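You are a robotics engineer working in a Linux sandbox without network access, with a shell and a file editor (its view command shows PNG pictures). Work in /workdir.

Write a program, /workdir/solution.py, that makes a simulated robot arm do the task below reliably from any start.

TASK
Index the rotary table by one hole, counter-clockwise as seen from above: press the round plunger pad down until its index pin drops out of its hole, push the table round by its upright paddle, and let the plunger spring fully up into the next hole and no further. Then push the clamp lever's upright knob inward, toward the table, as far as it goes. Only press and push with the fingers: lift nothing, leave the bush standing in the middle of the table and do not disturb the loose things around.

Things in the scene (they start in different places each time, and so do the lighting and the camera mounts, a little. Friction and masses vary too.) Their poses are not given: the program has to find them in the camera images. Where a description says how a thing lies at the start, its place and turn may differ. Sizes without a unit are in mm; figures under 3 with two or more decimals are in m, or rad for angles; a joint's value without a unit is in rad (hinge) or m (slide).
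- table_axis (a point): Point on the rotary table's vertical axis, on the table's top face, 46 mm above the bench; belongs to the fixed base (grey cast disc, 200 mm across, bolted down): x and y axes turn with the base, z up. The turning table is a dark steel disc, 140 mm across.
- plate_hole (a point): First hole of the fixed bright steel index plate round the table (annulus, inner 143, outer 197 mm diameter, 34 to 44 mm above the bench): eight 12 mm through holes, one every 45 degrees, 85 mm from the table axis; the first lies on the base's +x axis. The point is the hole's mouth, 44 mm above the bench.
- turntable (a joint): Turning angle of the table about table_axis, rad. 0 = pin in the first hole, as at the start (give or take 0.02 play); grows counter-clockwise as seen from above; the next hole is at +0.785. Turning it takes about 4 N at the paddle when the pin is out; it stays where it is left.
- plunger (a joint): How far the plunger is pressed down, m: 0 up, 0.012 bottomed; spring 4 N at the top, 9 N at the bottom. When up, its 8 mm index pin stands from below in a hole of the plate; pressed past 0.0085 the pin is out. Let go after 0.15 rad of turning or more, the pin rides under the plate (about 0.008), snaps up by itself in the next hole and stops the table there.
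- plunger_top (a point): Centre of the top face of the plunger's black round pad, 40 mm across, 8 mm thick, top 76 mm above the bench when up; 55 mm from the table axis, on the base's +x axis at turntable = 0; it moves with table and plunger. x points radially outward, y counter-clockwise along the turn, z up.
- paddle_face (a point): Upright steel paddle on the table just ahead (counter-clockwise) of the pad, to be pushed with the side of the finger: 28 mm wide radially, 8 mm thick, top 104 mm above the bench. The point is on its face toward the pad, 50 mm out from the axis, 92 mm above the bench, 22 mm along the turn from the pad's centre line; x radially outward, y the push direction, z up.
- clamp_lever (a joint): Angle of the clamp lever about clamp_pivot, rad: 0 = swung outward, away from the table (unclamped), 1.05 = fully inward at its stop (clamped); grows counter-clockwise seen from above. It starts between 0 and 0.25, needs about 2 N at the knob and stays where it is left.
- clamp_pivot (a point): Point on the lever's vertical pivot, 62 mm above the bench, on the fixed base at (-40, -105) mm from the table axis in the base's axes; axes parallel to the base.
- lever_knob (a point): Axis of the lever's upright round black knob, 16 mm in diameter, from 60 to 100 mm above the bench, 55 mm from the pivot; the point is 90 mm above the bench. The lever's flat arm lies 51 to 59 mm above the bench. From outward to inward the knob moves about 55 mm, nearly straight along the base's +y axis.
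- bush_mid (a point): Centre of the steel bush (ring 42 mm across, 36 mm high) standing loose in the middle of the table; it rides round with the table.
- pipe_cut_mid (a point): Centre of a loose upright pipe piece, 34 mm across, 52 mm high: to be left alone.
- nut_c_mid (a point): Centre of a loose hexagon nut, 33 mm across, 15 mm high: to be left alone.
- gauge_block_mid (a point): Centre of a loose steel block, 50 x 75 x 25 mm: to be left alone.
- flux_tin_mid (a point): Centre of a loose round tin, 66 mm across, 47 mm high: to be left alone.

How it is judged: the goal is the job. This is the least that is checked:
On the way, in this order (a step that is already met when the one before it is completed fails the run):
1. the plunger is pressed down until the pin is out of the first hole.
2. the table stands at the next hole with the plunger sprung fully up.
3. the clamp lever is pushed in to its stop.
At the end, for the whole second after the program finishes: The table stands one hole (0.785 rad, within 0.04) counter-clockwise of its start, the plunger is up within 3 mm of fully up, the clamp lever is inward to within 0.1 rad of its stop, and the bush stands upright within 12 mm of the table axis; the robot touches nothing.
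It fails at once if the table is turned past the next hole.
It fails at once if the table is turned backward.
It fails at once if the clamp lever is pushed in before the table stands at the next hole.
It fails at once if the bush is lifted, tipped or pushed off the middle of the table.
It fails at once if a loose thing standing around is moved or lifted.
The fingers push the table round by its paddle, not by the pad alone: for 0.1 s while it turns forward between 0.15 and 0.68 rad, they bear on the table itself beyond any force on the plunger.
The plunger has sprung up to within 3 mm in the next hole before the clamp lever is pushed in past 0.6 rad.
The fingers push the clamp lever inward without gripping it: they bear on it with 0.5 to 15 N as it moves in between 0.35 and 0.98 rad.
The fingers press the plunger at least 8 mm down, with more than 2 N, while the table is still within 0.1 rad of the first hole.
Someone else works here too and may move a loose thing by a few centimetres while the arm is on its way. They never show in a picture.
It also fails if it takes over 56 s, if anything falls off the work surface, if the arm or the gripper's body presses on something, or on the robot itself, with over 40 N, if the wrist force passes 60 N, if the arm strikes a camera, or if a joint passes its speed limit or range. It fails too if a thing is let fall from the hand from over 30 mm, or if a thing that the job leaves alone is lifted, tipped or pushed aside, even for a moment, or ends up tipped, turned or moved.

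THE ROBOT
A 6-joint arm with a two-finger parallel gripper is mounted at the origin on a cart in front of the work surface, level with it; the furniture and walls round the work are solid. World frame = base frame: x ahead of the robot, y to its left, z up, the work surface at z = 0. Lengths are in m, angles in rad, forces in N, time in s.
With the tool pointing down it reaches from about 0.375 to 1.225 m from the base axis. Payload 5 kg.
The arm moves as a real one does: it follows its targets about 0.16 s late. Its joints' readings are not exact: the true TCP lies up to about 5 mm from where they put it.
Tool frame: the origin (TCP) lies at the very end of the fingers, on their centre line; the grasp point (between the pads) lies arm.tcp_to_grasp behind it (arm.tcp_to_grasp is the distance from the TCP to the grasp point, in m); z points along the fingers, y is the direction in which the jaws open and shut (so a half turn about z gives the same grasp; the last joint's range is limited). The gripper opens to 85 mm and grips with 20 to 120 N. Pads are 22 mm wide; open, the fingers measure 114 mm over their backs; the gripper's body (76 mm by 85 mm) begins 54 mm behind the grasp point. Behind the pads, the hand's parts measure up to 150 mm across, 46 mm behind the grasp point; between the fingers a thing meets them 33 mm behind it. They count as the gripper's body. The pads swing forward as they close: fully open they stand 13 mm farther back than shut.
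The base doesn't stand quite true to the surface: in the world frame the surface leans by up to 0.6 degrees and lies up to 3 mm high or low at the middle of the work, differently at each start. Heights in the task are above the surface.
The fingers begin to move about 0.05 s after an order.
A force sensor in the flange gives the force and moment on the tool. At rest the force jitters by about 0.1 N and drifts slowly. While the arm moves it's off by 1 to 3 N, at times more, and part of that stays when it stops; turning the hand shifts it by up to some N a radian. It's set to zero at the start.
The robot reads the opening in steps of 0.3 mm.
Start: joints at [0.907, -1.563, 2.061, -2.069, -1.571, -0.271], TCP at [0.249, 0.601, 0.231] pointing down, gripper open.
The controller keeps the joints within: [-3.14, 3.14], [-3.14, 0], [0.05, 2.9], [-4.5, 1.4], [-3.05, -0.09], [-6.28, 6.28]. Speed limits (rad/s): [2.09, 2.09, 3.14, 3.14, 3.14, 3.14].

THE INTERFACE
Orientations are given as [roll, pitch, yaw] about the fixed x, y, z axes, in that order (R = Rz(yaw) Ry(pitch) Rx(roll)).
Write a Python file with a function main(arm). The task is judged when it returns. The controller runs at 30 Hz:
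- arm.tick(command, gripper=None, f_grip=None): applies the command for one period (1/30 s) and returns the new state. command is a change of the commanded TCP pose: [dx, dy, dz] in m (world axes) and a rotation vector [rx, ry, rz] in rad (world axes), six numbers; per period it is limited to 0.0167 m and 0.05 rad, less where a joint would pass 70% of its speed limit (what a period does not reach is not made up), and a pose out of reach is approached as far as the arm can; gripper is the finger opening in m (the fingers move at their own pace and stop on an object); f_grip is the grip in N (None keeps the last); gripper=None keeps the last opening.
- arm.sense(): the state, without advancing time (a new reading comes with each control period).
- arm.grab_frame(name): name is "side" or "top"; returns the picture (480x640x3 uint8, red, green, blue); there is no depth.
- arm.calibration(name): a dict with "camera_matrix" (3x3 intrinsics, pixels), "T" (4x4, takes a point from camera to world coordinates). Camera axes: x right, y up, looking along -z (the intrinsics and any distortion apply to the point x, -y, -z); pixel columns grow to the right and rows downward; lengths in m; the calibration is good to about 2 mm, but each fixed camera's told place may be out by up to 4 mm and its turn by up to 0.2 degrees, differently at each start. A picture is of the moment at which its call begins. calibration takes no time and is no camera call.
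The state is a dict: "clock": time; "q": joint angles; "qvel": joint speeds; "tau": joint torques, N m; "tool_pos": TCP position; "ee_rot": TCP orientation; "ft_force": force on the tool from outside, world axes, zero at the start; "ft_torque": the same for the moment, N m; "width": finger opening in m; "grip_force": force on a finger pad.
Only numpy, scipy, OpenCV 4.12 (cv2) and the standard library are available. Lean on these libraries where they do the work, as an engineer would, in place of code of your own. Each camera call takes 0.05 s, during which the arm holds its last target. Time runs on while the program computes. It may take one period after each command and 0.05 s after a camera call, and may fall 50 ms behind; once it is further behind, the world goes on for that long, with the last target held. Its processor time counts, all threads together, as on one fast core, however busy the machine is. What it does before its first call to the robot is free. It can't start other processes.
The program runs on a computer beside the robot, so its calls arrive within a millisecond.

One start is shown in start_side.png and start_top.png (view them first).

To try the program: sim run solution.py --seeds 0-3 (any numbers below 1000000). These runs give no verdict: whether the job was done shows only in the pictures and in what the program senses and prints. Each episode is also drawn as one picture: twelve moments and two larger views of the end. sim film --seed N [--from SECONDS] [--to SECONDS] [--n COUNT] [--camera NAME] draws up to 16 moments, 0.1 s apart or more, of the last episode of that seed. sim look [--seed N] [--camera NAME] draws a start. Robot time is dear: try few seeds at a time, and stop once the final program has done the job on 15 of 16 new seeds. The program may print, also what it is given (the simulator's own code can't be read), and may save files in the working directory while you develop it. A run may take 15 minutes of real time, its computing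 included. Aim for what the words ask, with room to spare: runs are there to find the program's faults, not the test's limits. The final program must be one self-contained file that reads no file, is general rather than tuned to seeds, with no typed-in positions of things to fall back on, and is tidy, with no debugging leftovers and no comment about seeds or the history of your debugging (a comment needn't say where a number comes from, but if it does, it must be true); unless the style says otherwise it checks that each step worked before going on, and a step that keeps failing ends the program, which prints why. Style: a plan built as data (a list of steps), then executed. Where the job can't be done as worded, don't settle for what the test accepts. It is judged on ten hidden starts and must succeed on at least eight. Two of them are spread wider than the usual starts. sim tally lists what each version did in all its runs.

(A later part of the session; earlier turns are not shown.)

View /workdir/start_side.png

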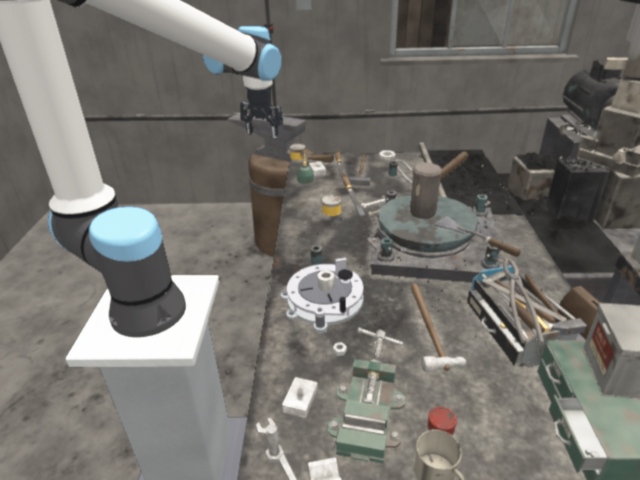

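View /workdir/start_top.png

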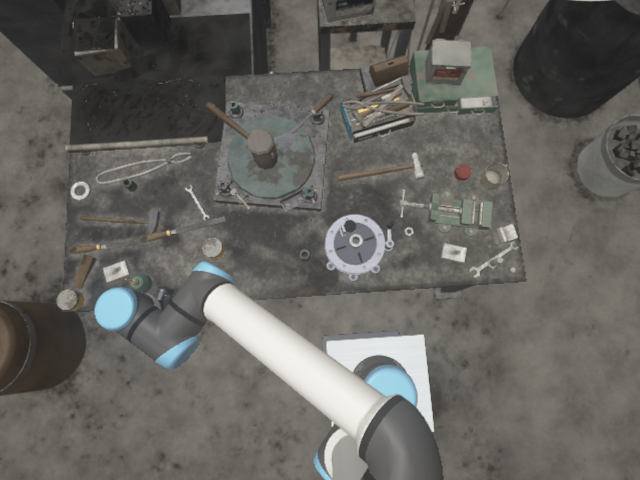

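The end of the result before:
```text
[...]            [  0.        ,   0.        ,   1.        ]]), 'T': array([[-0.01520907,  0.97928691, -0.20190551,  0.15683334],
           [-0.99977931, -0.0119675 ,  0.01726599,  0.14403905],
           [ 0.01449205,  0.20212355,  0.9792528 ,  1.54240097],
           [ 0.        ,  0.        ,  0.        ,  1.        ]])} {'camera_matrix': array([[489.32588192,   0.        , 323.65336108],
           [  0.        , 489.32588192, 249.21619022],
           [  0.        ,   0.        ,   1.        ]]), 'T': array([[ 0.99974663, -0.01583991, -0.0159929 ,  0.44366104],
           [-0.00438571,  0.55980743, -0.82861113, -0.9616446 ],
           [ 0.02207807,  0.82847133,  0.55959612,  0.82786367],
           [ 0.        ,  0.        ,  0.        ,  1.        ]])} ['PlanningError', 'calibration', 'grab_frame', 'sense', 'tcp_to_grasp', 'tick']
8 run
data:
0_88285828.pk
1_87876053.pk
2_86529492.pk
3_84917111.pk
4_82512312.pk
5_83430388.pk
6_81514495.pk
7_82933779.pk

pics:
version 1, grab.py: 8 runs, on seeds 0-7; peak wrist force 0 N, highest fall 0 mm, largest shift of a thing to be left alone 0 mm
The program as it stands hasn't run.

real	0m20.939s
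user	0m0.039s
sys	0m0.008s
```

```bash
cd /workdir; cat > v.py <<'E'
import pickle,glob,cv2,numpy as np
D=[pickle.load(open(f,'rb')) for f in sorted(glob.glob('data/*.pk'))]
for n in ('top','side'):
    ims=[d[n][100:400,170:570,::-1] if n=='top' else d[n][150:450,170:570,::-1] for d in D]
    cv2.imwrite(n+'.png',np.vstack([np.hstack(ims[:4]),np.hstack(ims[4:8])]))
print(np.std(D[0]['top'].astype(float)-D[0]['top2']))
cv2.imwrite('z.png',np.vstack([cv2.imread('top.png'),cv2.imread('side.png')]))
E
python3 v.py
```

View /workdir/z.png

```text
0.7782095869083885
```

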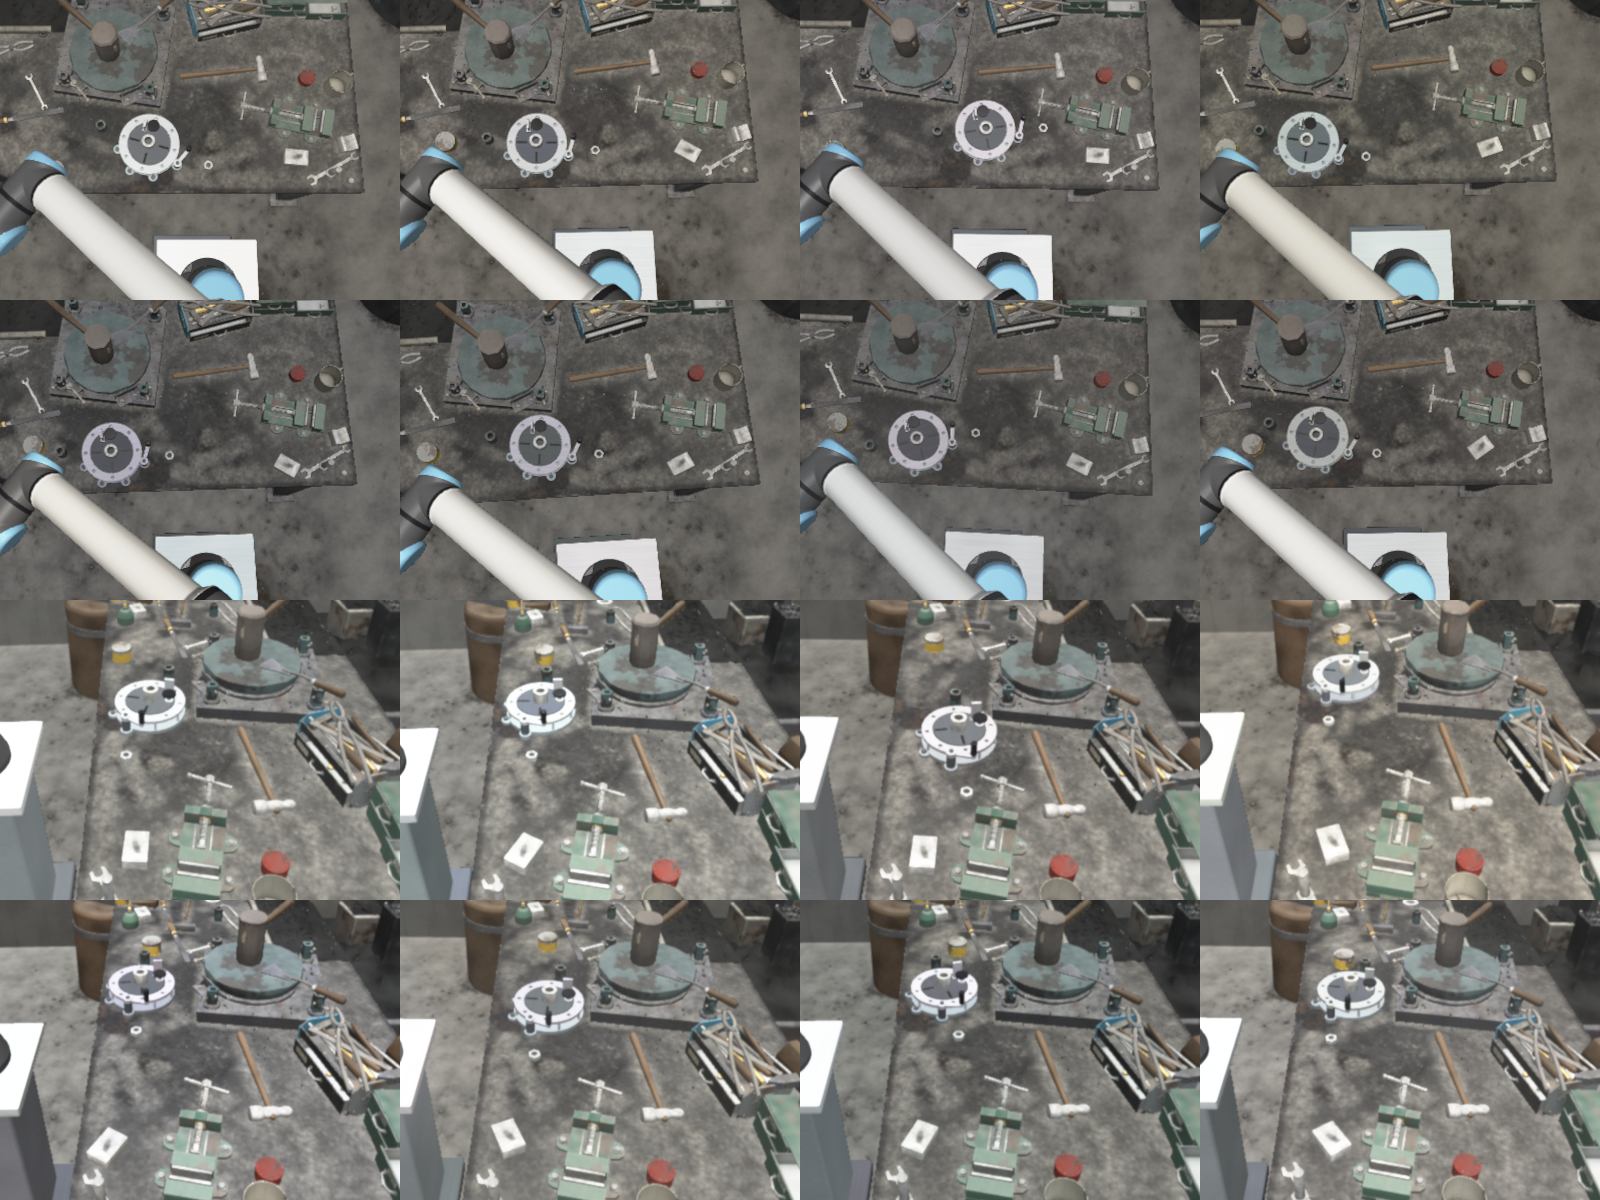

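```bash
cd /workdir; cat > vis.py <<'E'
import cv2
import numpy as np
from scipy.optimize import minimize
from scipy.ndimage import map_coordinates

PLATE_Z, PLATE_IN, PLATE_OUT = 0.044, 0.0715, 0.0985
HOLE_CIRCLE, PITCH = 0.085, np.pi / 4
PAD_X, PAD_RADIUS, PAD_Z = 0.055, 0.020, 0.076
SEARCH_X, SEARCH_Y, SEARCH_STEP = (0.20, 1.00), (-0.55, 0.65), 0.003


def unit(angle):
    return np.stack([np.cos(angle), np.sin(angle)], axis=-1)


def circle(radius, count):
    return radius * unit(np.arange(count) * 2 * np.pi / count)


class View:
    """One picture, read as log brightness at world points."""

    def __init__(self, picture, calibration):
        grey = cv2.cvtColor(picture.astype(np.float32), cv2.COLOR_RGB2GRAY)
        self.image = np.log(cv2.GaussianBlur(grey, (0, 0), 0.6) + 10)
        to_camera = np.diag([1, -1, -1]) @ np.linalg.inv(calibration["T"])[:3]
        self.projection = calibration["camera_matrix"] @ to_camera

    def at(self, xy, z):
        p = xy @ self.projection[:, :2].T + self.projection[:, 2] * z + self.projection[:, 3]
        return map_coordinates(self.image, [p[..., 1] / p[..., 2], p[..., 0] / p[..., 2]], order=1, mode="nearest")


def climb(score, start, steps):
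    """Parameters near start at which score peaks."""
    simplex = np.vstack([np.zeros(len(steps)), np.eye(len(steps))])
    best = minimize(lambda u: -score(start + u * steps), simplex[0], method="Nelder-Mead",
                    options={"initial_simplex": simplex, "xatol": 0.02, "fatol": 1e-3})
    return start + best.x * steps


def ring_contrast(view, centre):
    """Brightness steps onto the index plate across its two rims, all the way round."""
    rays, gap = circle(1.0, 72), 0.004
    radii = np.array([PLATE_IN + gap, PLATE_OUT - gap, PLATE_IN - gap, PLATE_OUT + gap])
    values = view.at(centre + radii[:, None, None] * rays, PLATE_Z)
    return values[:2] - values[2:]


def hole_contrast(view, centre, yaw):
    """How much darker each index hole is than the plate to either side of it."""
    angles = yaw + np.arange(8)[:, None] * PITCH + np.array([0, -0.025, 0.025, -0.14, 0.14])
    values = view.at(centre + HOLE_CIRCLE * unit(angles), PLATE_Z)
    return values[:, 3:].min(axis=1) - values[:, :3].mean(axis=1)


def pad_brightness(view, centre, yaw):
    disc = np.vstack([circle(0.35 * PAD_RADIUS, 6), circle(0.75 * PAD_RADIUS, 12)])
    return view.at(centre + PAD_X * unit(yaw) + disc, PAD_Z).mean()


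def ring_matches(view):
    """Correlation with a bright ring over the search area, and the grid it is taken on."""
    grid = np.stack(np.meshgrid(np.arange(*SEARCH_X, SEARCH_STEP), np.arange(*SEARCH_Y, SEARCH_STEP)), axis=-1)
    half = int((PLATE_OUT + 0.015) / SEARCH_STEP)
    radius = np.hypot(*np.mgrid[-half:half + 1, -half:half + 1]) * SEARCH_STEP
    ring = ((radius > PLATE_IN) & (radius < PLATE_OUT)).astype(np.float32)
    mask = ((radius > PLATE_IN - 0.025) & (radius < PLATE_OUT + 0.015)).astype(np.float32)
    match = cv2.matchTemplate(view.at(grid, PLATE_Z), ring, cv2.TM_CCOEFF_NORMED, mask=mask)
    return np.nan_to_num(match, posinf=0, neginf=0), grid[half:-half, half:-half]


def locate(top, side):
    match, grid = ring_matches(top)
    match = match + ring_matches(side)[0]
    rough = grid[np.unravel_index(match.argmax(), match.shape)]
    def fit_ring(view):
        return climb(lambda c: np.tanh(2 * ring_contrast(view, c)).mean(), rough, np.full(2, 0.003))
    ct, cs = fit_ring(top), fit_ring(side)
    yaws = np.arange(-np.pi, np.pi, 0.02)
    pad_yaw = min(yaws, key=lambda a: pad_brightness(top, ct, a) + pad_brightness(side, cs, a))
    near = pad_yaw + np.arange(-PITCH / 2, PITCH / 2, 0.01)
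    yaw = max(near, key=lambda a: np.tanh(4*hole_contrast(side, cs, a)).mean())
    fit = climb(lambda p: np.tanh(4*hole_contrast(side, p[:2], p[2])).mean(), np.r_[cs, yaw], np.array([0.002, 0.002, 0.02]))
    yt = max(near, key=lambda a: np.tanh(4*hole_contrast(top, ct, a)).mean())
    m2=match.copy(); m2[np.linalg.norm(grid-rough,axis=-1)<.05]=0
    print('match %.2f 2nd %.2f'%(match.max(),m2.max()), ct.round(4), ((cs-ct)*1e3).round(1), ((fit[:2]-ct)*1e3).round(1), 'yaw pad %.3f side %.3f %.3f top %.3f'%(pad_yaw,yaw,fit[2],yt), hole_contrast(side,fit[:2],fit[2]).round(2))
    return ct,fit

if __name__=='__main__':
    import pickle,glob,time
    out=[]
    for f in sorted(glob.glob('data/*.pk')):
        d=pickle.load(open(f,'rb')); t=time.process_time()
        V={n:View(d[n],d[n+'_cal']) for n in ('top','side')}
        ct,fit=locate(V['top'],V['side']); print(time.process_time()-t)
        row=[]
        for n,c in (('top',ct),('side',fit[:2])):
            P=V[n].projection
            pr=lambda xy,z:(lambda p:p[...,:2]/p[...,2:])(xy@P[:,:2].T+P[:,2]*z+P[:,3])
            o=(pr(c,.05)-50).astype(int); im=cv2.resize(d[n][o[1]:o[1]+100,o[0]:o[0]+100,::-1],None,fx=4,fy=4,interpolation=cv2.INTER_CUBIC)
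            y=fit[2];R=np.array([unit(y),unit(y+np.pi/2)])
            for pts,z in ((circle(PLATE_IN,24),.044),(circle(PLATE_OUT,24),.044),(circle(.085,8),.044),(circle(.02,12)+[.055,0],.076),(np.array([[.036,.022],[.064,.022]]),.104),(np.array([[-.04,-.105]]),.062),(np.array([-.04,-.105])+.055*unit(np.array([-.525,-.275,.525])),.1)):
                for p in pr(c+pts@R,z): cv2.circle(im,tuple(((p-o+.5)*4).astype(int).tolist()),1,(0,0,255),-1)
            row.append(im)
        out.append(np.hstack(row))
    cv2.imwrite('z.png',np.vstack([np.hstack(out[i:i+2]) for i in range(0,8,2)]))
E
python3 vis.py
```

View /workdir/z.png

```text
match 1.26 2nd 0.39 [0.4584 0.1848] [-3.9  6.4] [-6.3  5.8] yaw pad -0.322 side -0.264 -0.261 top -0.264 [ 0.06 -0.01  0.1   0.1   0.1   0.12  1.41  0.13]
0.09725223999999999
match 1.26 2nd 0.40 [0.4469 0.2149] [-3.1  5.1] [-0.3  3.3] yaw pad -0.102 side 0.026 -0.010 top -0.034 [0.04 0.17 0.06 0.06 0.05 0.02 0.4  0.03]
0.08587732399999992
match 1.27 2nd 0.40 [0.4881 0.0555] [ 2.9 -2.9] [ 1.4 -3.5] yaw pad 0.138 side 0.156 0.161 top 0.166 [ 0.12 -0.46  0.22  0.2   0.21  0.26  0.17  0.28]
0.08170528399999988
match 1.19 2nd 0.41 [0.4363 0.2985] [ 6.3 -7.9] [ 4.7 -7.5] yaw pad -0.242 side -0.164 -0.161 top -0.164 [0.04 0.12 0.07 0.09 0.07 0.04 0.57 0.09]
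0.084722411
match 1.34 2nd 0.37 [0.4291 0.2953] [-2.3  4.3] [-2.   3.3] yaw pad -0.042 side 0.026 0.024 top 0.036 [ 0.05  0.01  0.06  0.12  0.12  0.15 -1.41  0.15]
0.08304283299999993
match 1.35 2nd 0.38 [0.4663 0.1961] [ 2.1 -3.3] [ 2.6 -3.8] yaw pad -0.162 side -0.084 -0.090 top -0.104 [0.14 0.13 0.16 0.2  0.18 0.19 0.35 0.2 ]
0.08365332199999997
match 1.19 2nd 0.41 [0.4411 0.2659] [ 4.7 10.6] [ 4.  10.4] yaw pad 0.278 side 0.306 0.303 top 0.316 [ 0.08 -0.45  0.15  0.12  0.14  0.19  0.16  0.14]
0.08085533099999997
match 1.32 2nd 0.38 [0.4595 0.2504] [-1.7  7. ] [-2.9  7. ] yaw pad -0.242 side -0.154 -0.154 top -0.164 [0.12 0.13 0.09 0.13 0.13 0.12 0.72 0.15]
0.0804219450000001
```

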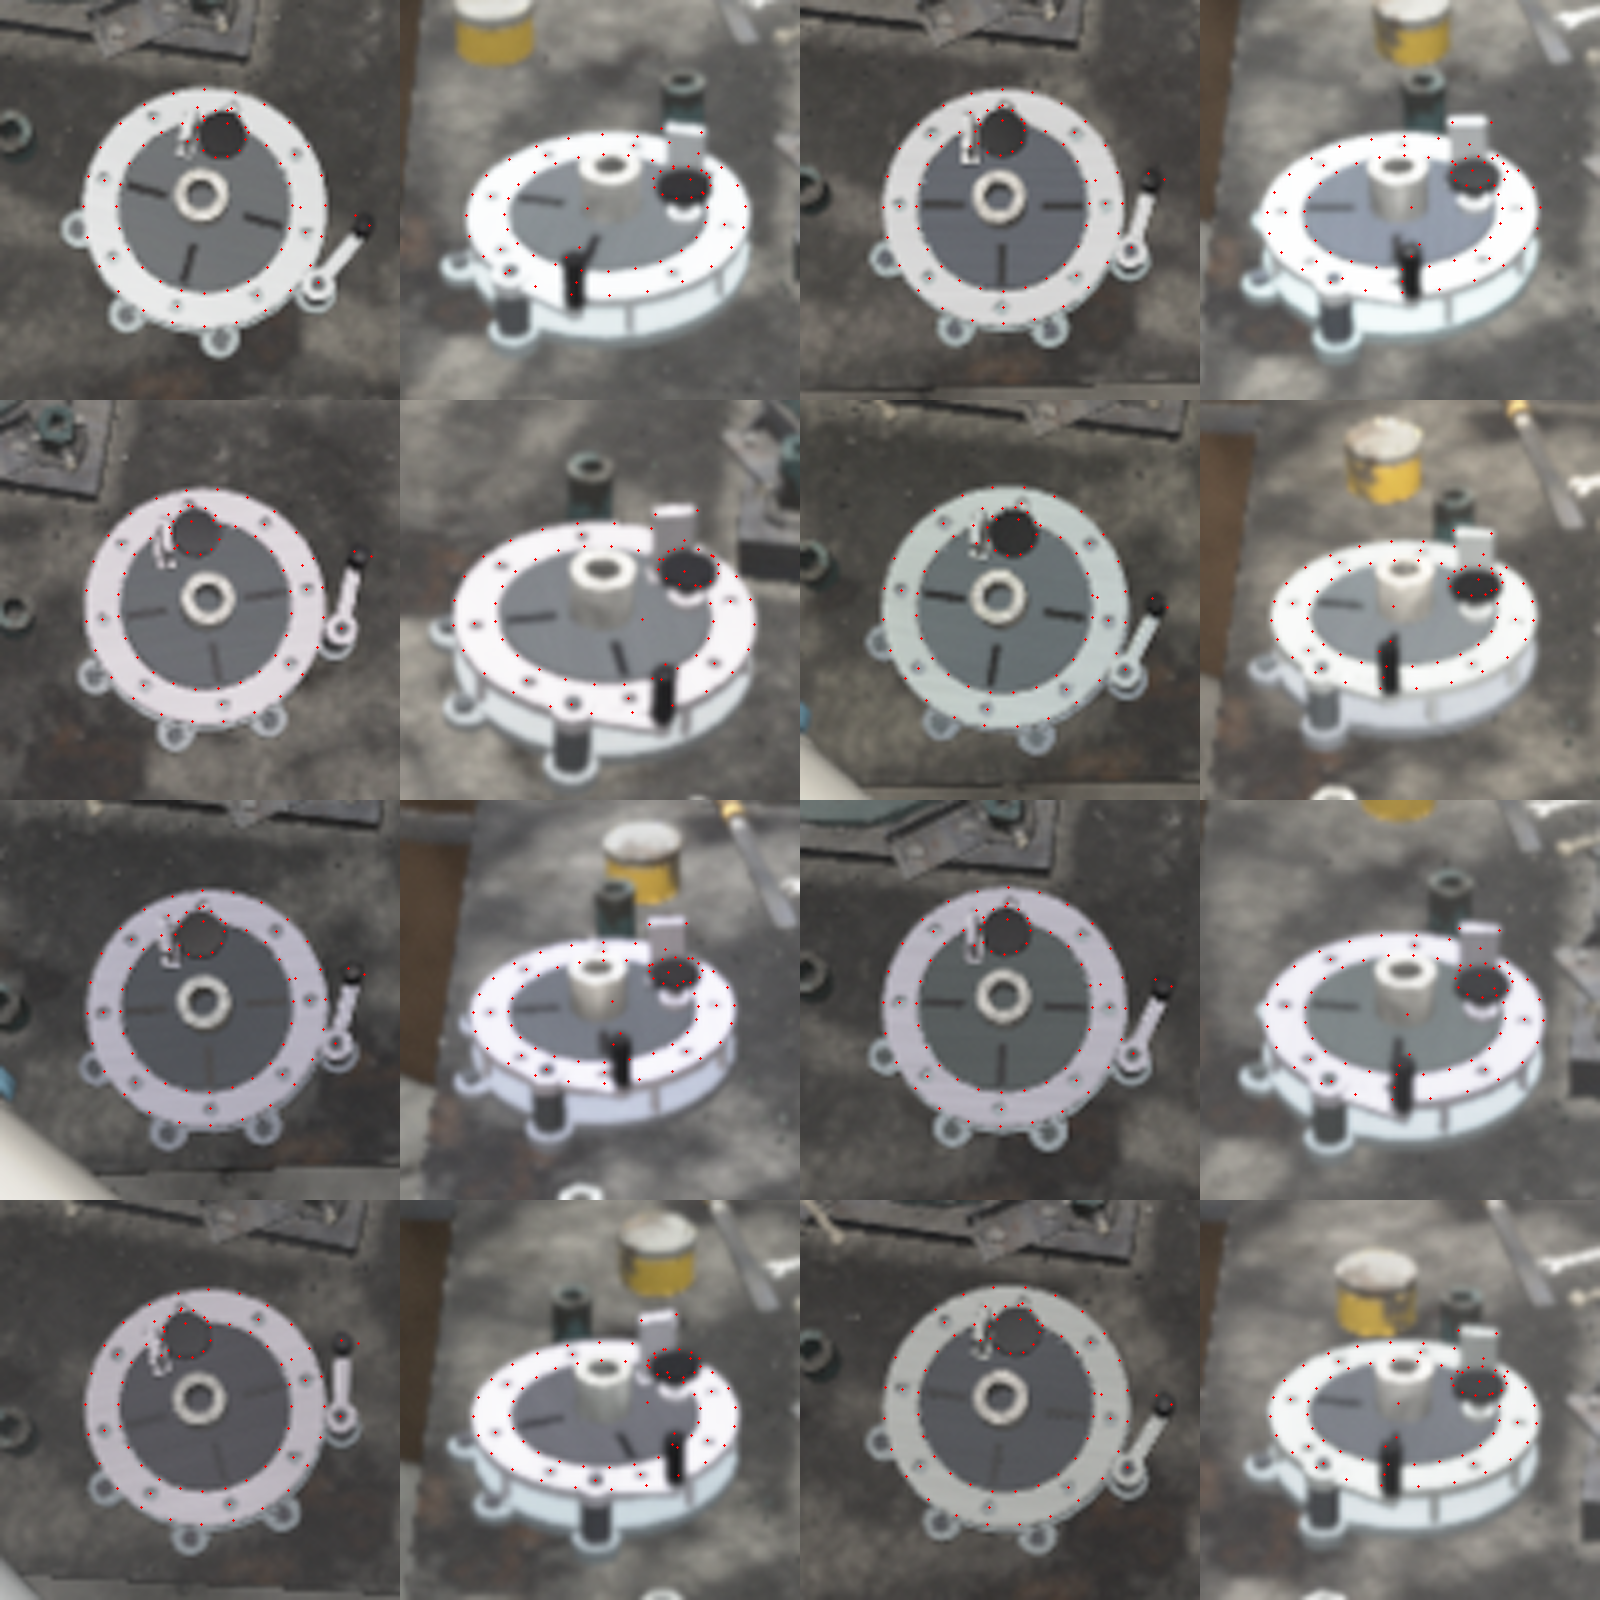

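```bash
cd /workdir; cat > solution.py <<'E'
"""Index a rotary table by one hole, then push its clamp lever in.

The cameras find the table to about a centimetre. Three light touches with the shut fingers
(paddle, top of the pad, rim of the pad) then fix its place in the arm's own readings. The
fingertips stay higher than any of the loose things throughout.

Table coordinates: origin on the bench under the table axis, x toward the first hole, z up.
Units are m, rad, N and s.
"""
from typing import Callable, NamedTuple

import cv2
import numpy as np
from scipy.ndimage import map_coordinates
from scipy.optimize import minimize
from scipy.spatial.transform import Rotation

# The rotary table
PLATE_Z, PLATE_IN, PLATE_OUT = 0.044, 0.0715, 0.0985
HOLE_CIRCLE, PITCH, PLAY = 0.085, np.pi / 4, 0.02
PAD_X, PAD_RADIUS, PAD_Z = 0.055, 0.020, 0.076
PIN_OUT, PRESS_DEPTH = 0.0085, 0.0108
PADDLE_X, PADDLE_Y = 0.050, 0.022
PIVOT, LEVER_LENGTH, LEVER_SWING = np.array([-0.040, -0.105]), 0.055, 1.05
KNOB_RADIUS = 0.008

# The hand
DT = 1 / 30
FINGER_HALF_WIDTH = 0.011
PUSH_Y = PADDLE_Y - FINGER_HALF_WIDTH   # fingertip's y when its side lies on the paddle
SIDE_Z = 0.086                          # fingertip above the pad, beside the paddle
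KNOB_Z = 0.080                          # fingertip above the lever's arm, beside the knob
CLEAR_Z = 0.130                         # fingertip above everything on the table
FACING_Y, FACING_X = np.pi / 2, 0.0     # headings that turn the fingers' flat side that way
TOUCH_FORCE, STOP_FORCE, ABORT_FORCE = 2.5, 9.0, 30.0
TOUCH_SPEED = 0.008

# Where the cameras search, in the world
SEARCH_X, SEARCH_Y, SEARCH_STEP = (0.15, 1.10), (-0.65, 0.75), 0.003


class Failure(Exception):
    """A step did not work."""


def require(condition, reason):
    if not condition:
        raise Failure(reason)


def unit(angle):
    return np.stack([np.cos(angle), np.sin(angle)], axis=-1)


def circle(radius, count):
    return radius * unit(np.arange(count) * 2 * np.pi / count)


def turned(xy, angle):
    return xy[0] * unit(angle) + xy[1] * unit(angle + np.pi / 2)


# ---------------------------------------------------------------- seeing

class View:
    """One picture, read as log brightness at world points."""

    def __init__(self, picture, calibration):
        grey = cv2.cvtColor(picture.astype(np.float32), cv2.COLOR_RGB2GRAY)
        self.image = np.log(cv2.GaussianBlur(grey, (0, 0), 0.6) + 10)
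        to_camera = np.diag([1, -1, -1]) @ np.linalg.inv(calibration["T"])[:3]
        self.projection = calibration["camera_matrix"] @ to_camera

    def at(self, xy, z):
        p = xy @ self.projection[:, :2].T + self.projection[:, 2] * z + self.projection[:, 3]
        return map_coordinates(self.image, [p[..., 1] / p[..., 2], p[..., 0] / p[..., 2]],
                               order=1, mode="nearest")


def find_ring(views):
    """Rough centre of the bright index plate, and its mean correlation with the pictures."""
    grid = np.stack(np.meshgrid(np.arange(*SEARCH_X, SEARCH_STEP),
                                np.arange(*SEARCH_Y, SEARCH_STEP)), axis=-1)
    half = int((PLATE_OUT + 0.015) / SEARCH_STEP)
    radius = np.hypot(*np.mgrid[-half:half + 1, -half:half + 1]) * SEARCH_STEP
    ring = ((radius > PLATE_IN) & (radius < PLATE_OUT)).astype(np.float32)
    mask = ((radius > PLATE_IN - 0.025) & (radius < PLATE_OUT + 0.015)).astype(np.float32)
    matches = [cv2.matchTemplate(view.at(grid, PLATE_Z), ring, cv2.TM_CCOEFF_NORMED, mask=mask)
               for view in views]
    match = np.nan_to_num(matches, posinf=0, neginf=0).mean(axis=0)
    row, column = np.unravel_index(match.argmax(), match.shape)
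    return grid[row + half, column + half], match.max()


def fit_ring(view, rough):
    """The centre that puts both rims of the plate on brightness steps in this picture."""
    gap = 0.004
    radii = np.array([PLATE_IN + gap, PLATE_OUT - gap, PLATE_IN - gap, PLATE_OUT + gap])
    points = radii[:, None, None] * circle(1.0, 72)

    def cost(centre):
        values = view.at(centre + points, PLATE_Z)
        return np.tanh(2 * (values[2:] - values[:2])).mean()

    simplex = rough + np.array([[0, 0], [gap, 0], [0, gap]])
    return minimize(cost, rough, method="Nelder-Mead",
                    options={"initial_simplex": simplex, "xatol": 5e-5}).x


def pad_brightness(view, centre, yaws):
    """Brightness of the place where the black pad would be, for each yaw."""
    disc = np.vstack([circle(0.35 * PAD_RADIUS, 6), circle(0.75 * PAD_RADIUS, 12)])
    return view.at(centre + PAD_X * unit(yaws)[:, None] + disc, PAD_Z).mean(axis=1)


def hole_contrast(view, centre, yaws):
    """How much darker the holes are than the plate beside them, for each yaw, outliers left out."""
    offsets = np.arange(8)[:, None] * PITCH + np.array([0, -0.025, 0.025, -0.14, 0.14])
    values = view.at(centre + HOLE_CIRCLE * unit(yaws[:, None, None] + offsets), PLATE_Z)
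    contrast = values[..., 3:].mean(axis=-1) - values[..., :3].mean(axis=-1)
    return np.sort(contrast, axis=1)[:, 2:-2].mean(axis=1)


def find_table(top, side):
    """World xy of the table axis, and the direction of the hole at which the pad stands."""
    views = (top, side)
    rough, match = find_ring(views)
    require(match > 0.35, f"no index plate in the pictures (best match {match:.2f})")
    centres = [fit_ring(view, rough) for view in views]
    require(np.linalg.norm(centres[0] - centres[1]) < 0.025, "the cameras disagree on the table")

    yaws = np.arange(-np.pi, np.pi, 0.02)
    pad_yaw = yaws[sum(pad_brightness(v, c, yaws) for v, c in zip(views, centres)).argmin()]
    yaws = pad_yaw + np.arange(-PITCH / 2, PITCH / 2, 0.004)
    yaw = yaws[sum(hole_contrast(v, c, yaws) for v, c in zip(views, centres)).argmax()]
    require(abs(yaw - pad_yaw) < 0.25, "the pad is not seen at a hole")

    # The side camera looks along y at a slant, so it is trusted less in y.
    return centres[0] + np.array([0.5, 0.25]) * (centres[1] - centres[0]), yaw


# ---------------------------------------------------------------- moving

class Hand:
    """The shut fingers, pointing down. A pose is [x, y, z, heading] in table coordinates."""

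    def __init__(self, arm):
        self.arm = arm
        self.state = arm.sense()
        self.target_position = np.array(self.state["tool_pos"])
        self.target_rotation = Rotation.from_euler("xyz", self.state["ee_rot"])
        self.origin, self.yaw = np.zeros(3), 0.0
        self.force_zero = np.zeros(3)

    def look(self):
        return [View(self.arm.grab_frame(name), self.arm.calibration(name))
                for name in ("top", "side")]

    def _pose(self, position, heading):
        offset = position - self.origin
        heading = (heading - self.yaw + np.pi / 2) % (2 * np.pi) - np.pi / 2
        return np.r_[turned(offset, -self.yaw), offset[2], heading]

    @property
    def pose(self):
        return self._pose(self.state["tool_pos"], self.state["ee_rot"][2])

    @property
    def target(self):
        return self._pose(self.target_position, self.target_rotation.as_euler("xyz")[2])

    @property
    def force(self):
        """Force on the fingers since the last tare, in table axes."""
        force = self.state["ft_force"] - self.force_zero
        return np.r_[turned(force, -self.yaw), force[2]]

    def shift_origin(self, offset):
        self.origin = self.origin + np.r_[turned(offset, self.yaw), offset[2]]

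    def command(self, pose):
        position = self.origin + np.r_[turned(pose, self.yaw), pose[2]]
        rotation = Rotation.from_euler("xyz", [np.pi, 0, self.yaw + pose[3]])
        change = np.r_[position - self.target_position,
                       (rotation * self.target_rotation.inv()).as_rotvec()]
        self.state = self.arm.tick(change, gripper=0.0, f_grip=40)
        self.target_position, self.target_rotation = position, rotation

    def wait(self, seconds):
        """Hold the target; returns the mean force reading."""
        readings = []
        for _ in range(round(seconds / DT)):
            self.command(self.target)
            readings.append(self.state["ft_force"])
        return np.mean(readings, axis=0)

    def tare(self):
        self.wait(0.3)
        self.force_zero = self.wait(0.15)

    def move(self, goal, speed=0.12, guarded=True):
        """Go to a pose in a straight line, easing in and out."""
        start = self.target
        change = np.asarray(goal) - start
        seconds = max(np.linalg.norm(change[:3]) / speed, abs(change[3]) / 0.8, 0.35)
        for phase in np.linspace(0, np.pi, int(seconds / DT) + 1)[1:]:
            self.command(start + change * (1 - np.cos(phase)) / 2)
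            if guarded and np.linalg.norm(self.force) > ABORT_FORCE:
                self.command(self.pose)
                raise Failure("the fingers ran into something")

    def push(self, path, start, end, speed, direction, limit):
        """Follow path(s) until the force against direction(s) passes the limit.

        Returns the measured pose at which it did, or None if the end came first.
        """
        for s in np.linspace(start, end, int(abs(end - start) / speed / DT) + 2)[1:]:
            self.command(path(s))
            if -self.force @ direction(s) > limit or np.linalg.norm(self.force) > ABORT_FORCE:
                return self.pose
        return None

    def touch(self, direction, reach):
        """Creep along a direction to a light contact and back off; returns the contact point."""
        self.tare()
        start, line = self.target, np.r_[direction, 0]
        contact = self.push(lambda s: start + s * line, 0, reach, TOUCH_SPEED,
                            lambda s: line[:3], TOUCH_FORCE)
        if contact is not None:
            self.command(contact - 0.001 * line)
        self.move(start)
        require(contact is not None, "felt nothing")
        return contact[:3]


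def at_paddle(angle, z):
    """Pose with the fingers' side flat on the paddle, the table standing at this angle."""
    return np.r_[turned([PADDLE_X + 0.002, PUSH_Y], angle), z, FACING_Y + angle]


def table_angle(pose):
    """Table angle at which the paddle would lie against the fingers."""
    return np.arctan2(pose[1], pose[0]) - np.arcsin(PUSH_Y / np.hypot(pose[0], pose[1]))


def along_turn(angle):
    return np.r_[unit(angle + np.pi / 2), 0]


def at_knob(angle):
    """Pose with the fingers' side on the outside of the knob, the lever standing at this angle."""
    x, y = PIVOT + LEVER_LENGTH * unit(angle - LEVER_SWING / 2)
    return np.array([x, y - KNOB_RADIUS - FINGER_HALF_WIDTH, KNOB_Z, FACING_Y])


def lever_angle(pose):
    """Lever angle at which the knob would lie against the fingers."""
    y = pose[1] + FINGER_HALF_WIDTH + KNOB_RADIUS - PIVOT[1]
    return np.arcsin(np.clip(y / LEVER_LENGTH, -1, 1)) + LEVER_SWING / 2


# ---------------------------------------------------------------- steps

def locate(hand):
    centre, hand.yaw = find_table(*hand.look())
    hand.origin = np.r_[centre, 0]


def travel(hand):
    above = np.array([PAD_X, -0.006, hand.target[2], FACING_Y])
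    hand.move(above, speed=0.25)
    above[2] = CLEAR_Z
    hand.move(above)
    require(hand.state["width"] < 0.003, "the fingers did not shut")
    require(np.linalg.norm(hand.pose[:2] - above[:2]) < 0.005, "the arm is not over the pad")


def feel_pad_top(hand):
    hand.move([PAD_X, -0.006, PAD_Z + 0.014, FACING_Y])
    error = hand.touch([0, 0, -1], 0.028)[2] - PAD_Z
    require(abs(error) < 0.012, f"contact {error * 1e3:.0f} mm from the pad's height")
    hand.shift_origin([0, 0, error])


def feel_paddle(hand):
    hand.move([PAD_X, -0.004, SIDE_Z, FACING_Y])
    error = hand.touch([0, 1, 0], 0.032)[1] - (PUSH_Y + PLAY * PADDLE_X)
    require(abs(error) < 0.015, f"contact {error * 1e3:.0f} mm from the paddle's place")
    hand.shift_origin([0, error, 0])


def feel_pad_rim(hand):
    rim = PAD_X + PAD_RADIUS + FINGER_HALF_WIDTH
    hand.move([PAD_X + 0.005, -0.006, SIDE_Z + 0.004, FACING_Y])
    hand.move([rim + 0.015, -0.003, SIDE_Z + 0.004, FACING_X])
    hand.move([rim + 0.015, 0, PAD_Z - 0.008, FACING_X])
    error = hand.touch([-1, 0, 0], 0.032)[0] - rim
    hand.move([rim + 0.015, -0.003, SIDE_Z + 0.004, FACING_X])
    require(abs(error) < 0.014, f"contact {error * 1e3:.0f} mm from the rim's place")
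    hand.shift_origin([error, 0, 0])
    hand.move([PAD_X + 0.005, -0.006, SIDE_Z + 0.004, FACING_Y])


def press_plunger(hand):
    start = at_paddle(0, PAD_Z + 0.003) - [0, 0.003, 0, 0]
    hand.move(start)
    hand.tare()
    hand.push(lambda z: np.r_[start[:2], z, start[3]], start[2], PAD_Z - PRESS_DEPTH, 0.012,
              lambda z: [0, 0, -1], 14.0)
    hand.wait(0.3)
    depth, force = PAD_Z - hand.pose[2], hand.force[2]
    print(f"  plunger {depth * 1e3:.1f} mm down with {force:.1f} N")
    require(depth > PIN_OUT + 0.0005 and force > 4, "the plunger is not held down")


def start_turn(hand):
    z, release = hand.target[2], 0.30
    blocked = hand.push(lambda a: at_paddle(a, z), table_angle(hand.target), release, 0.2,
                        along_turn, 16.0)
    if blocked is not None:
        hand.command(blocked)
    require(blocked is None, "the table does not turn")
    hand.wait(0.25)
    hand.move(at_paddle(release - 0.04, z))
    hand.move(at_paddle(release - 0.04, SIDE_Z))


def finish_turn(hand):
    def path(angle):
        return at_paddle(angle, SIDE_Z)

    hand.tare()
    slow = PITCH - 0.12
    stop = hand.push(path, table_angle(hand.target), slow, 0.25, along_turn, 16.0)
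    if stop is None:
        hand.wait(0.2)
        hand.move(path(slow - 0.04))
        hand.tare()
        stop = hand.push(path, slow - 0.04, PITCH + 0.10, 0.08, along_turn, STOP_FORCE)
    angle = table_angle(hand.pose)
    hand.command(path(angle - 0.02))
    hand.move(path(angle - 0.12))
    print(f"  table pushed to {angle:.3f} rad")
    require(stop is not None and abs(angle - PITCH - PLAY) < 0.06,
            "the table did not stop at the next hole")


def check_plunger(hand):
    hand.move(np.r_[turned([PAD_X, 0], PITCH), PAD_Z + 0.005, FACING_Y + PITCH])
    depth = PAD_Z - hand.touch([0, 0, -1], 0.010)[2]
    print(f"  plunger stands {depth * 1e3:.1f} mm down")
    require(depth < 0.002, "the plunger has not sprung up")


def go_to_knob(hand):
    outside = at_knob(0) - [0, 0.008, 0, 0]
    hand.move(np.r_[hand.target[:2], CLEAR_Z, hand.target[3]])
    hand.move(np.r_[outside[:2], CLEAR_Z, outside[3]], speed=0.18)
    hand.tare()
    hand.move(outside, speed=0.06)
    hand.wait(0.3)
    require(np.linalg.norm(hand.force) < 6, "the fingers landed on something beside the knob")


def push_lever(hand):
    def inward(angle):
        return [0, 1, 0]

    hand.tare()
    slow = LEVER_SWING - 0.15
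    stop = hand.push(at_knob, lever_angle(hand.target), slow, 0.35, inward, STOP_FORCE)
    if stop is None:
        stop = hand.push(at_knob, slow, LEVER_SWING + 0.18, 0.1, inward, STOP_FORCE)
    angle = lever_angle(hand.pose)
    hand.command(at_knob(angle - 0.02))
    hand.move(at_knob(angle - 0.15))
    print(f"  lever pushed to {angle:.3f} rad")
    require(stop is not None and abs(angle - LEVER_SWING) < 0.1, "the lever is not at its stop")


def withdraw(hand):
    hand.move(np.r_[hand.target[:2], CLEAR_Z + 0.03, hand.target[3]], guarded=False)
    hand.wait(0.3)
    require(hand.pose[2] > CLEAR_Z, "the hand is not clear of the table")


class Step(NamedTuple):
    name: str
    action: Callable[[Hand], None]   # checks its own result and raises Failure
    tries: int = 2


PLAN = [
    Step("locate the table", locate, tries=3),
    Step("travel to the pad", travel),
    Step("feel the top of the pad", feel_pad_top),
    Step("feel the paddle", feel_paddle),
    Step("feel the rim of the pad", feel_pad_rim),
    Step("press the plunger", press_plunger),
    Step("start the turn and let go of the pad", start_turn),
    Step("push the table to the next hole", finish_turn),
    Step("check that the plunger is up", check_plunger),
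    Step("go to the clamp knob", go_to_knob),
    Step("push the clamp lever in", push_lever),
    Step("withdraw", withdraw),
]


def execute(step, hand):
    for attempt in range(1, step.tries + 1):
        print(f"{hand.state['clock']:5.1f} s  {step.name}")
        try:
            step.action(hand)
            return True
        except Failure as failure:
            print(f"  try {attempt} of {step.tries} failed: {failure}")
    return False


def main(arm):
    hand = Hand(arm)
    for step in PLAN:
        if not execute(step, hand):
            print(f"Stopped: could not {step.name}.")
            execute(PLAN[-1], hand)
            return
    print("Done.")
E
cat > tail.txt <<'E'

_main=main
def main(arm):
    import pickle
    L=[];H=[]
    oc=Hand.command; oe=execute
    cur=['']
    def c(self,p):
        oc(self,p); L.append((cur[0],np.r_[self.state['clock'],self.target,self.pose,self.force,self.state['q']]))
        if not H:H.append(self)
    Hand.command=c
    os_=Hand.shift_origin
    def sh(self,o):
        print('   shift',np.round(np.array(o)*1e3,1)); os_(self,o)
    Hand.shift_origin=sh
    def e(step,hand):
        cur[0]=step.name; return oe(step,hand)
    globals()['execute']=e
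    d={}
    for n in ('top','side'): d[n]=arm.grab_frame(n); d[n+'_cal']=arm.calibration(n)
    _main(arm)
    h=H[0]; print('origin',h.origin.round(4),h.yaw)
    h.move([-0.0,0.0,0.25,np.pi/2],speed=.25); h.move(h._pose(np.array([.25,.6,.25]),1.2),speed=.3); h.wait(.3)
    for n in ('top','side'): d[n+'_end']=arm.grab_frame(n)
    d['L']=L; d['origin']=h.origin; d['yaw']=h.yaw
    f='logs/%d_%d.pk'%(h.origin[0]*1e3,h.origin[1]*1e3); print(f); pickle.dump(d,open(f,'wb'))
E
mkdir -p logs; cat solution.py tail.txt > dev.py
python3 - <<'E'
import pickle,glob,solution as S
for f in sorted(glob.glob('data/*.pk')):
    d=pickle.load(open(f,'rb')); print(S.find_table(*[S.View(d[n],d[n+'_cal']) for n in ('top','side')]))
E
sim run dev.py --seeds 0
```

```text
(array([0.45639555, 0.18640552]), np.float64(-0.27029173528851436))
(array([0.4453086 , 0.21615494]), np.float64(-0.03429173528851415))
(array([0.48957075, 0.05474836]), np.float64(0.17370826471148604))
(array([0.43951222, 0.29650372]), np.float64(-0.17029173528851427))
(array([0.42793647, 0.29642007]), np.float64(0.025708264711485906))
(array([0.4674056 , 0.19528957]), np.float64(-0.0982917352885142))
(array([0.44340081, 0.26858287]), np.float64(0.30970826471148616))
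(array([0.45870146, 0.25216275]), np.float64(-0.16229173528851426))
seed 0: ran (42.95 s, 0.08 s of it while the program computed)
  peaks (forces smoothed over 0.04 s; joint_speed as a share of its limit): {'wrist_N': 15.23, 'joint_speed': 0.45}
  printed:
      0.1 s  locate the table
      0.1 s  travel to the pad
      3.1 s  feel the top of the pad
       shift [0. 0. 5.]
      5.5 s  feel the paddle
       shift [ 0.  -0.6  0. ]
      8.8 s  feel the rim of the pad
       shift [0.7 0.  0. ]
     16.4 s  press the plunger
      plunger 10.5 mm down with 7.1 N
     18.6 s  start the turn and let go of the pad
     21.4 s  push the table to the next hole
      table pushed to 0.827 rad
     27.6 s  check that the plunger is up
      plunger stands -0.4 mm down
     29.4 s  go to the clamp knob
     32.5 s  push the clamp lever in
      lever pushed to 1.057 rad
     38.2 s  withdraw
    Done.
    origin [0.4569 0.1856 0.005 ] -0.27029173528851436
    logs/456_185.pk
seed 0 drawn, picture: /workdir/pics/film_9_0.png
1 run
```

View /workdir/pics/film_9_0.png

```bash
cd /workdir; cat > pl.py <<'E'
import pickle,sys,numpy as np,cv2,solution as S
d=pickle.load(open(sys.argv[1],'rb'));L=d['L'];A=np.array([l[1] for l in L])
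W=1700;rows=[]
t=A[:,0]
def panel(ys,lo,hi,step,name):
    im=np.full((260,W,3),255,np.uint8)
    X=lambda t:(40+t/42*(W-40)).astype(int);Y=lambda y:(250-(np.asarray(y)-lo)/(hi-lo)*240).astype(int)
    for g in np.arange(lo,hi+1e-9,step): cv2.line(im,(40,int(Y(g))),(W,int(Y(g))),(220,)*3);cv2.putText(im,'%g'%round(g,3),(0,int(Y(g))),0,.4,(0,0,0))
    for g in np.arange(0,42,2.): cv2.line(im,(int(X(g)),0),(int(X(g)),260),(220,)*3);cv2.putText(im,'%g'%g,(int(X(g)),258),0,.4,(0,0,0))
    for y,c in zip(ys,[(0,0,255),(0,150,0),(255,0,0)]): cv2.polylines(im,[np.c_[X(t),Y(y)].astype(np.int32)],False,c)
    cv2.putText(im,name,(60,20),0,.6,(0,0,0));rows.append(im)
panel(A[:,9:12].T,-16,12,4,'F');panel([A[:,3]*1e3,A[:,7]*1e3],60,100,5,'z')
panel([[S.table_angle(p) for p in A[:,1:5]],[S.table_angle(p) for p in A[:,5:9]],[S.lever_angle(p) for p in A[:,5:9]]],-.2,1.2,.2,'ang')
panel((A[:,1:4]-A[:,5:8]).T*1e3,-4,4,1,'lag')
cv2.imwrite('z.png',np.vstack(rows))
E
python3 pl.py logs/456_185.pk
```

View /workdir/z.png

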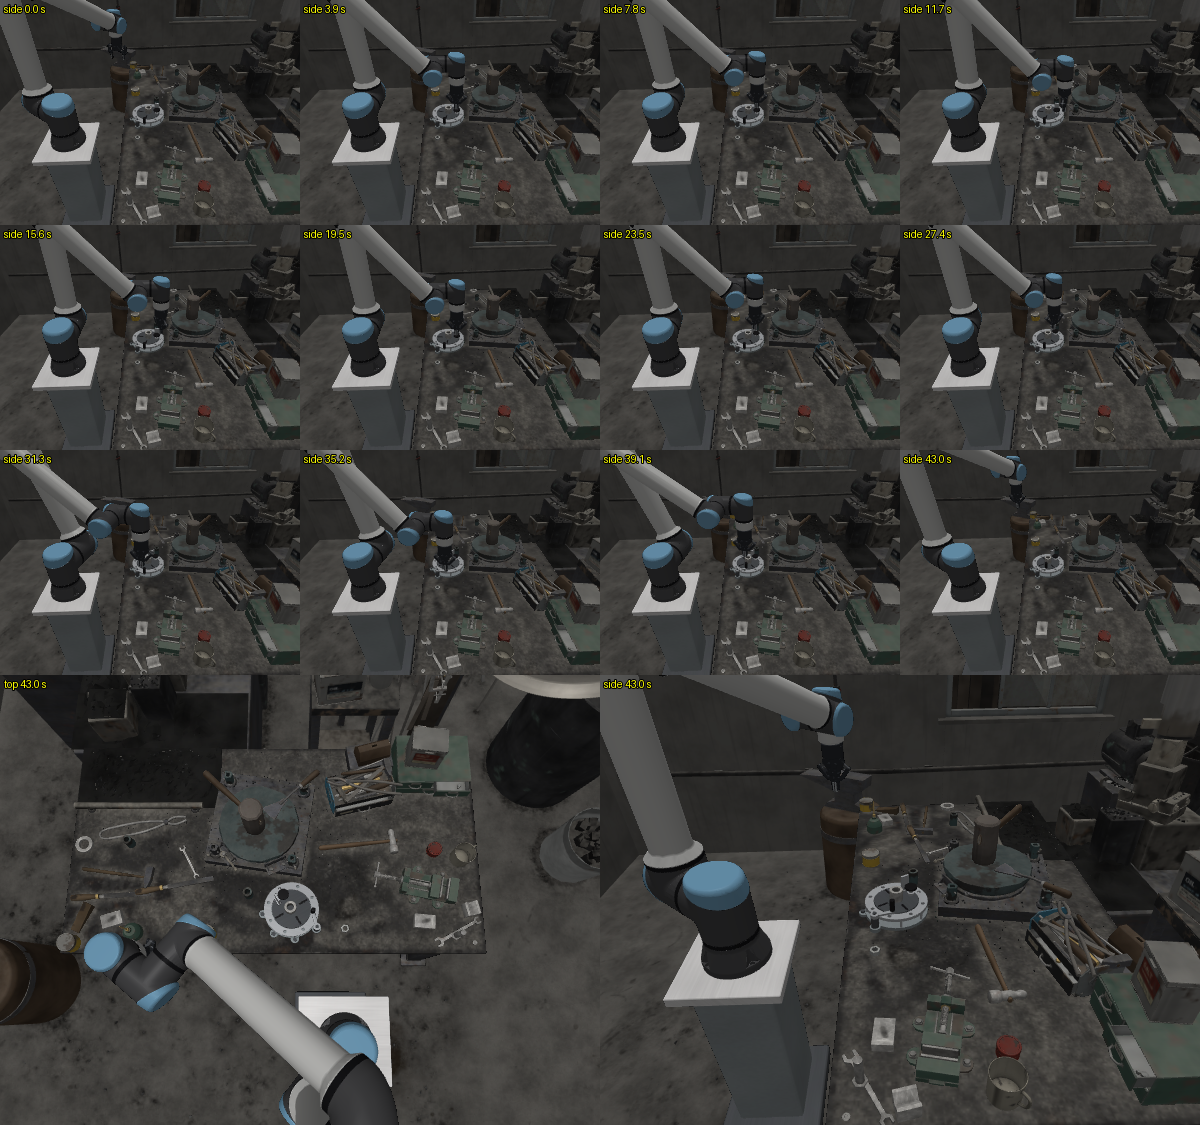

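```text
/workdir/solution.py:243: RuntimeWarning: invalid value encountered in arcsin
  return np.arctan2(pose[1], pose[0]) - np.arcsin(PUSH_Y / np.hypot(pose[0], pose[1]))
/workdir/solution.py:243: RuntimeWarning: divide by zero encountered in scalar divide
  return np.arctan2(pose[1], pose[0]) - np.arcsin(PUSH_Y / np.hypot(pose[0], pose[1]))
/workdir/pl.py:7: RuntimeWarning: invalid value encountered in cast
  X=lambda t:(40+t/42*(W-40)).astype(int);Y=lambda y:(250-(np.asarray(y)-lo)/(hi-lo)*240).astype(int)
```

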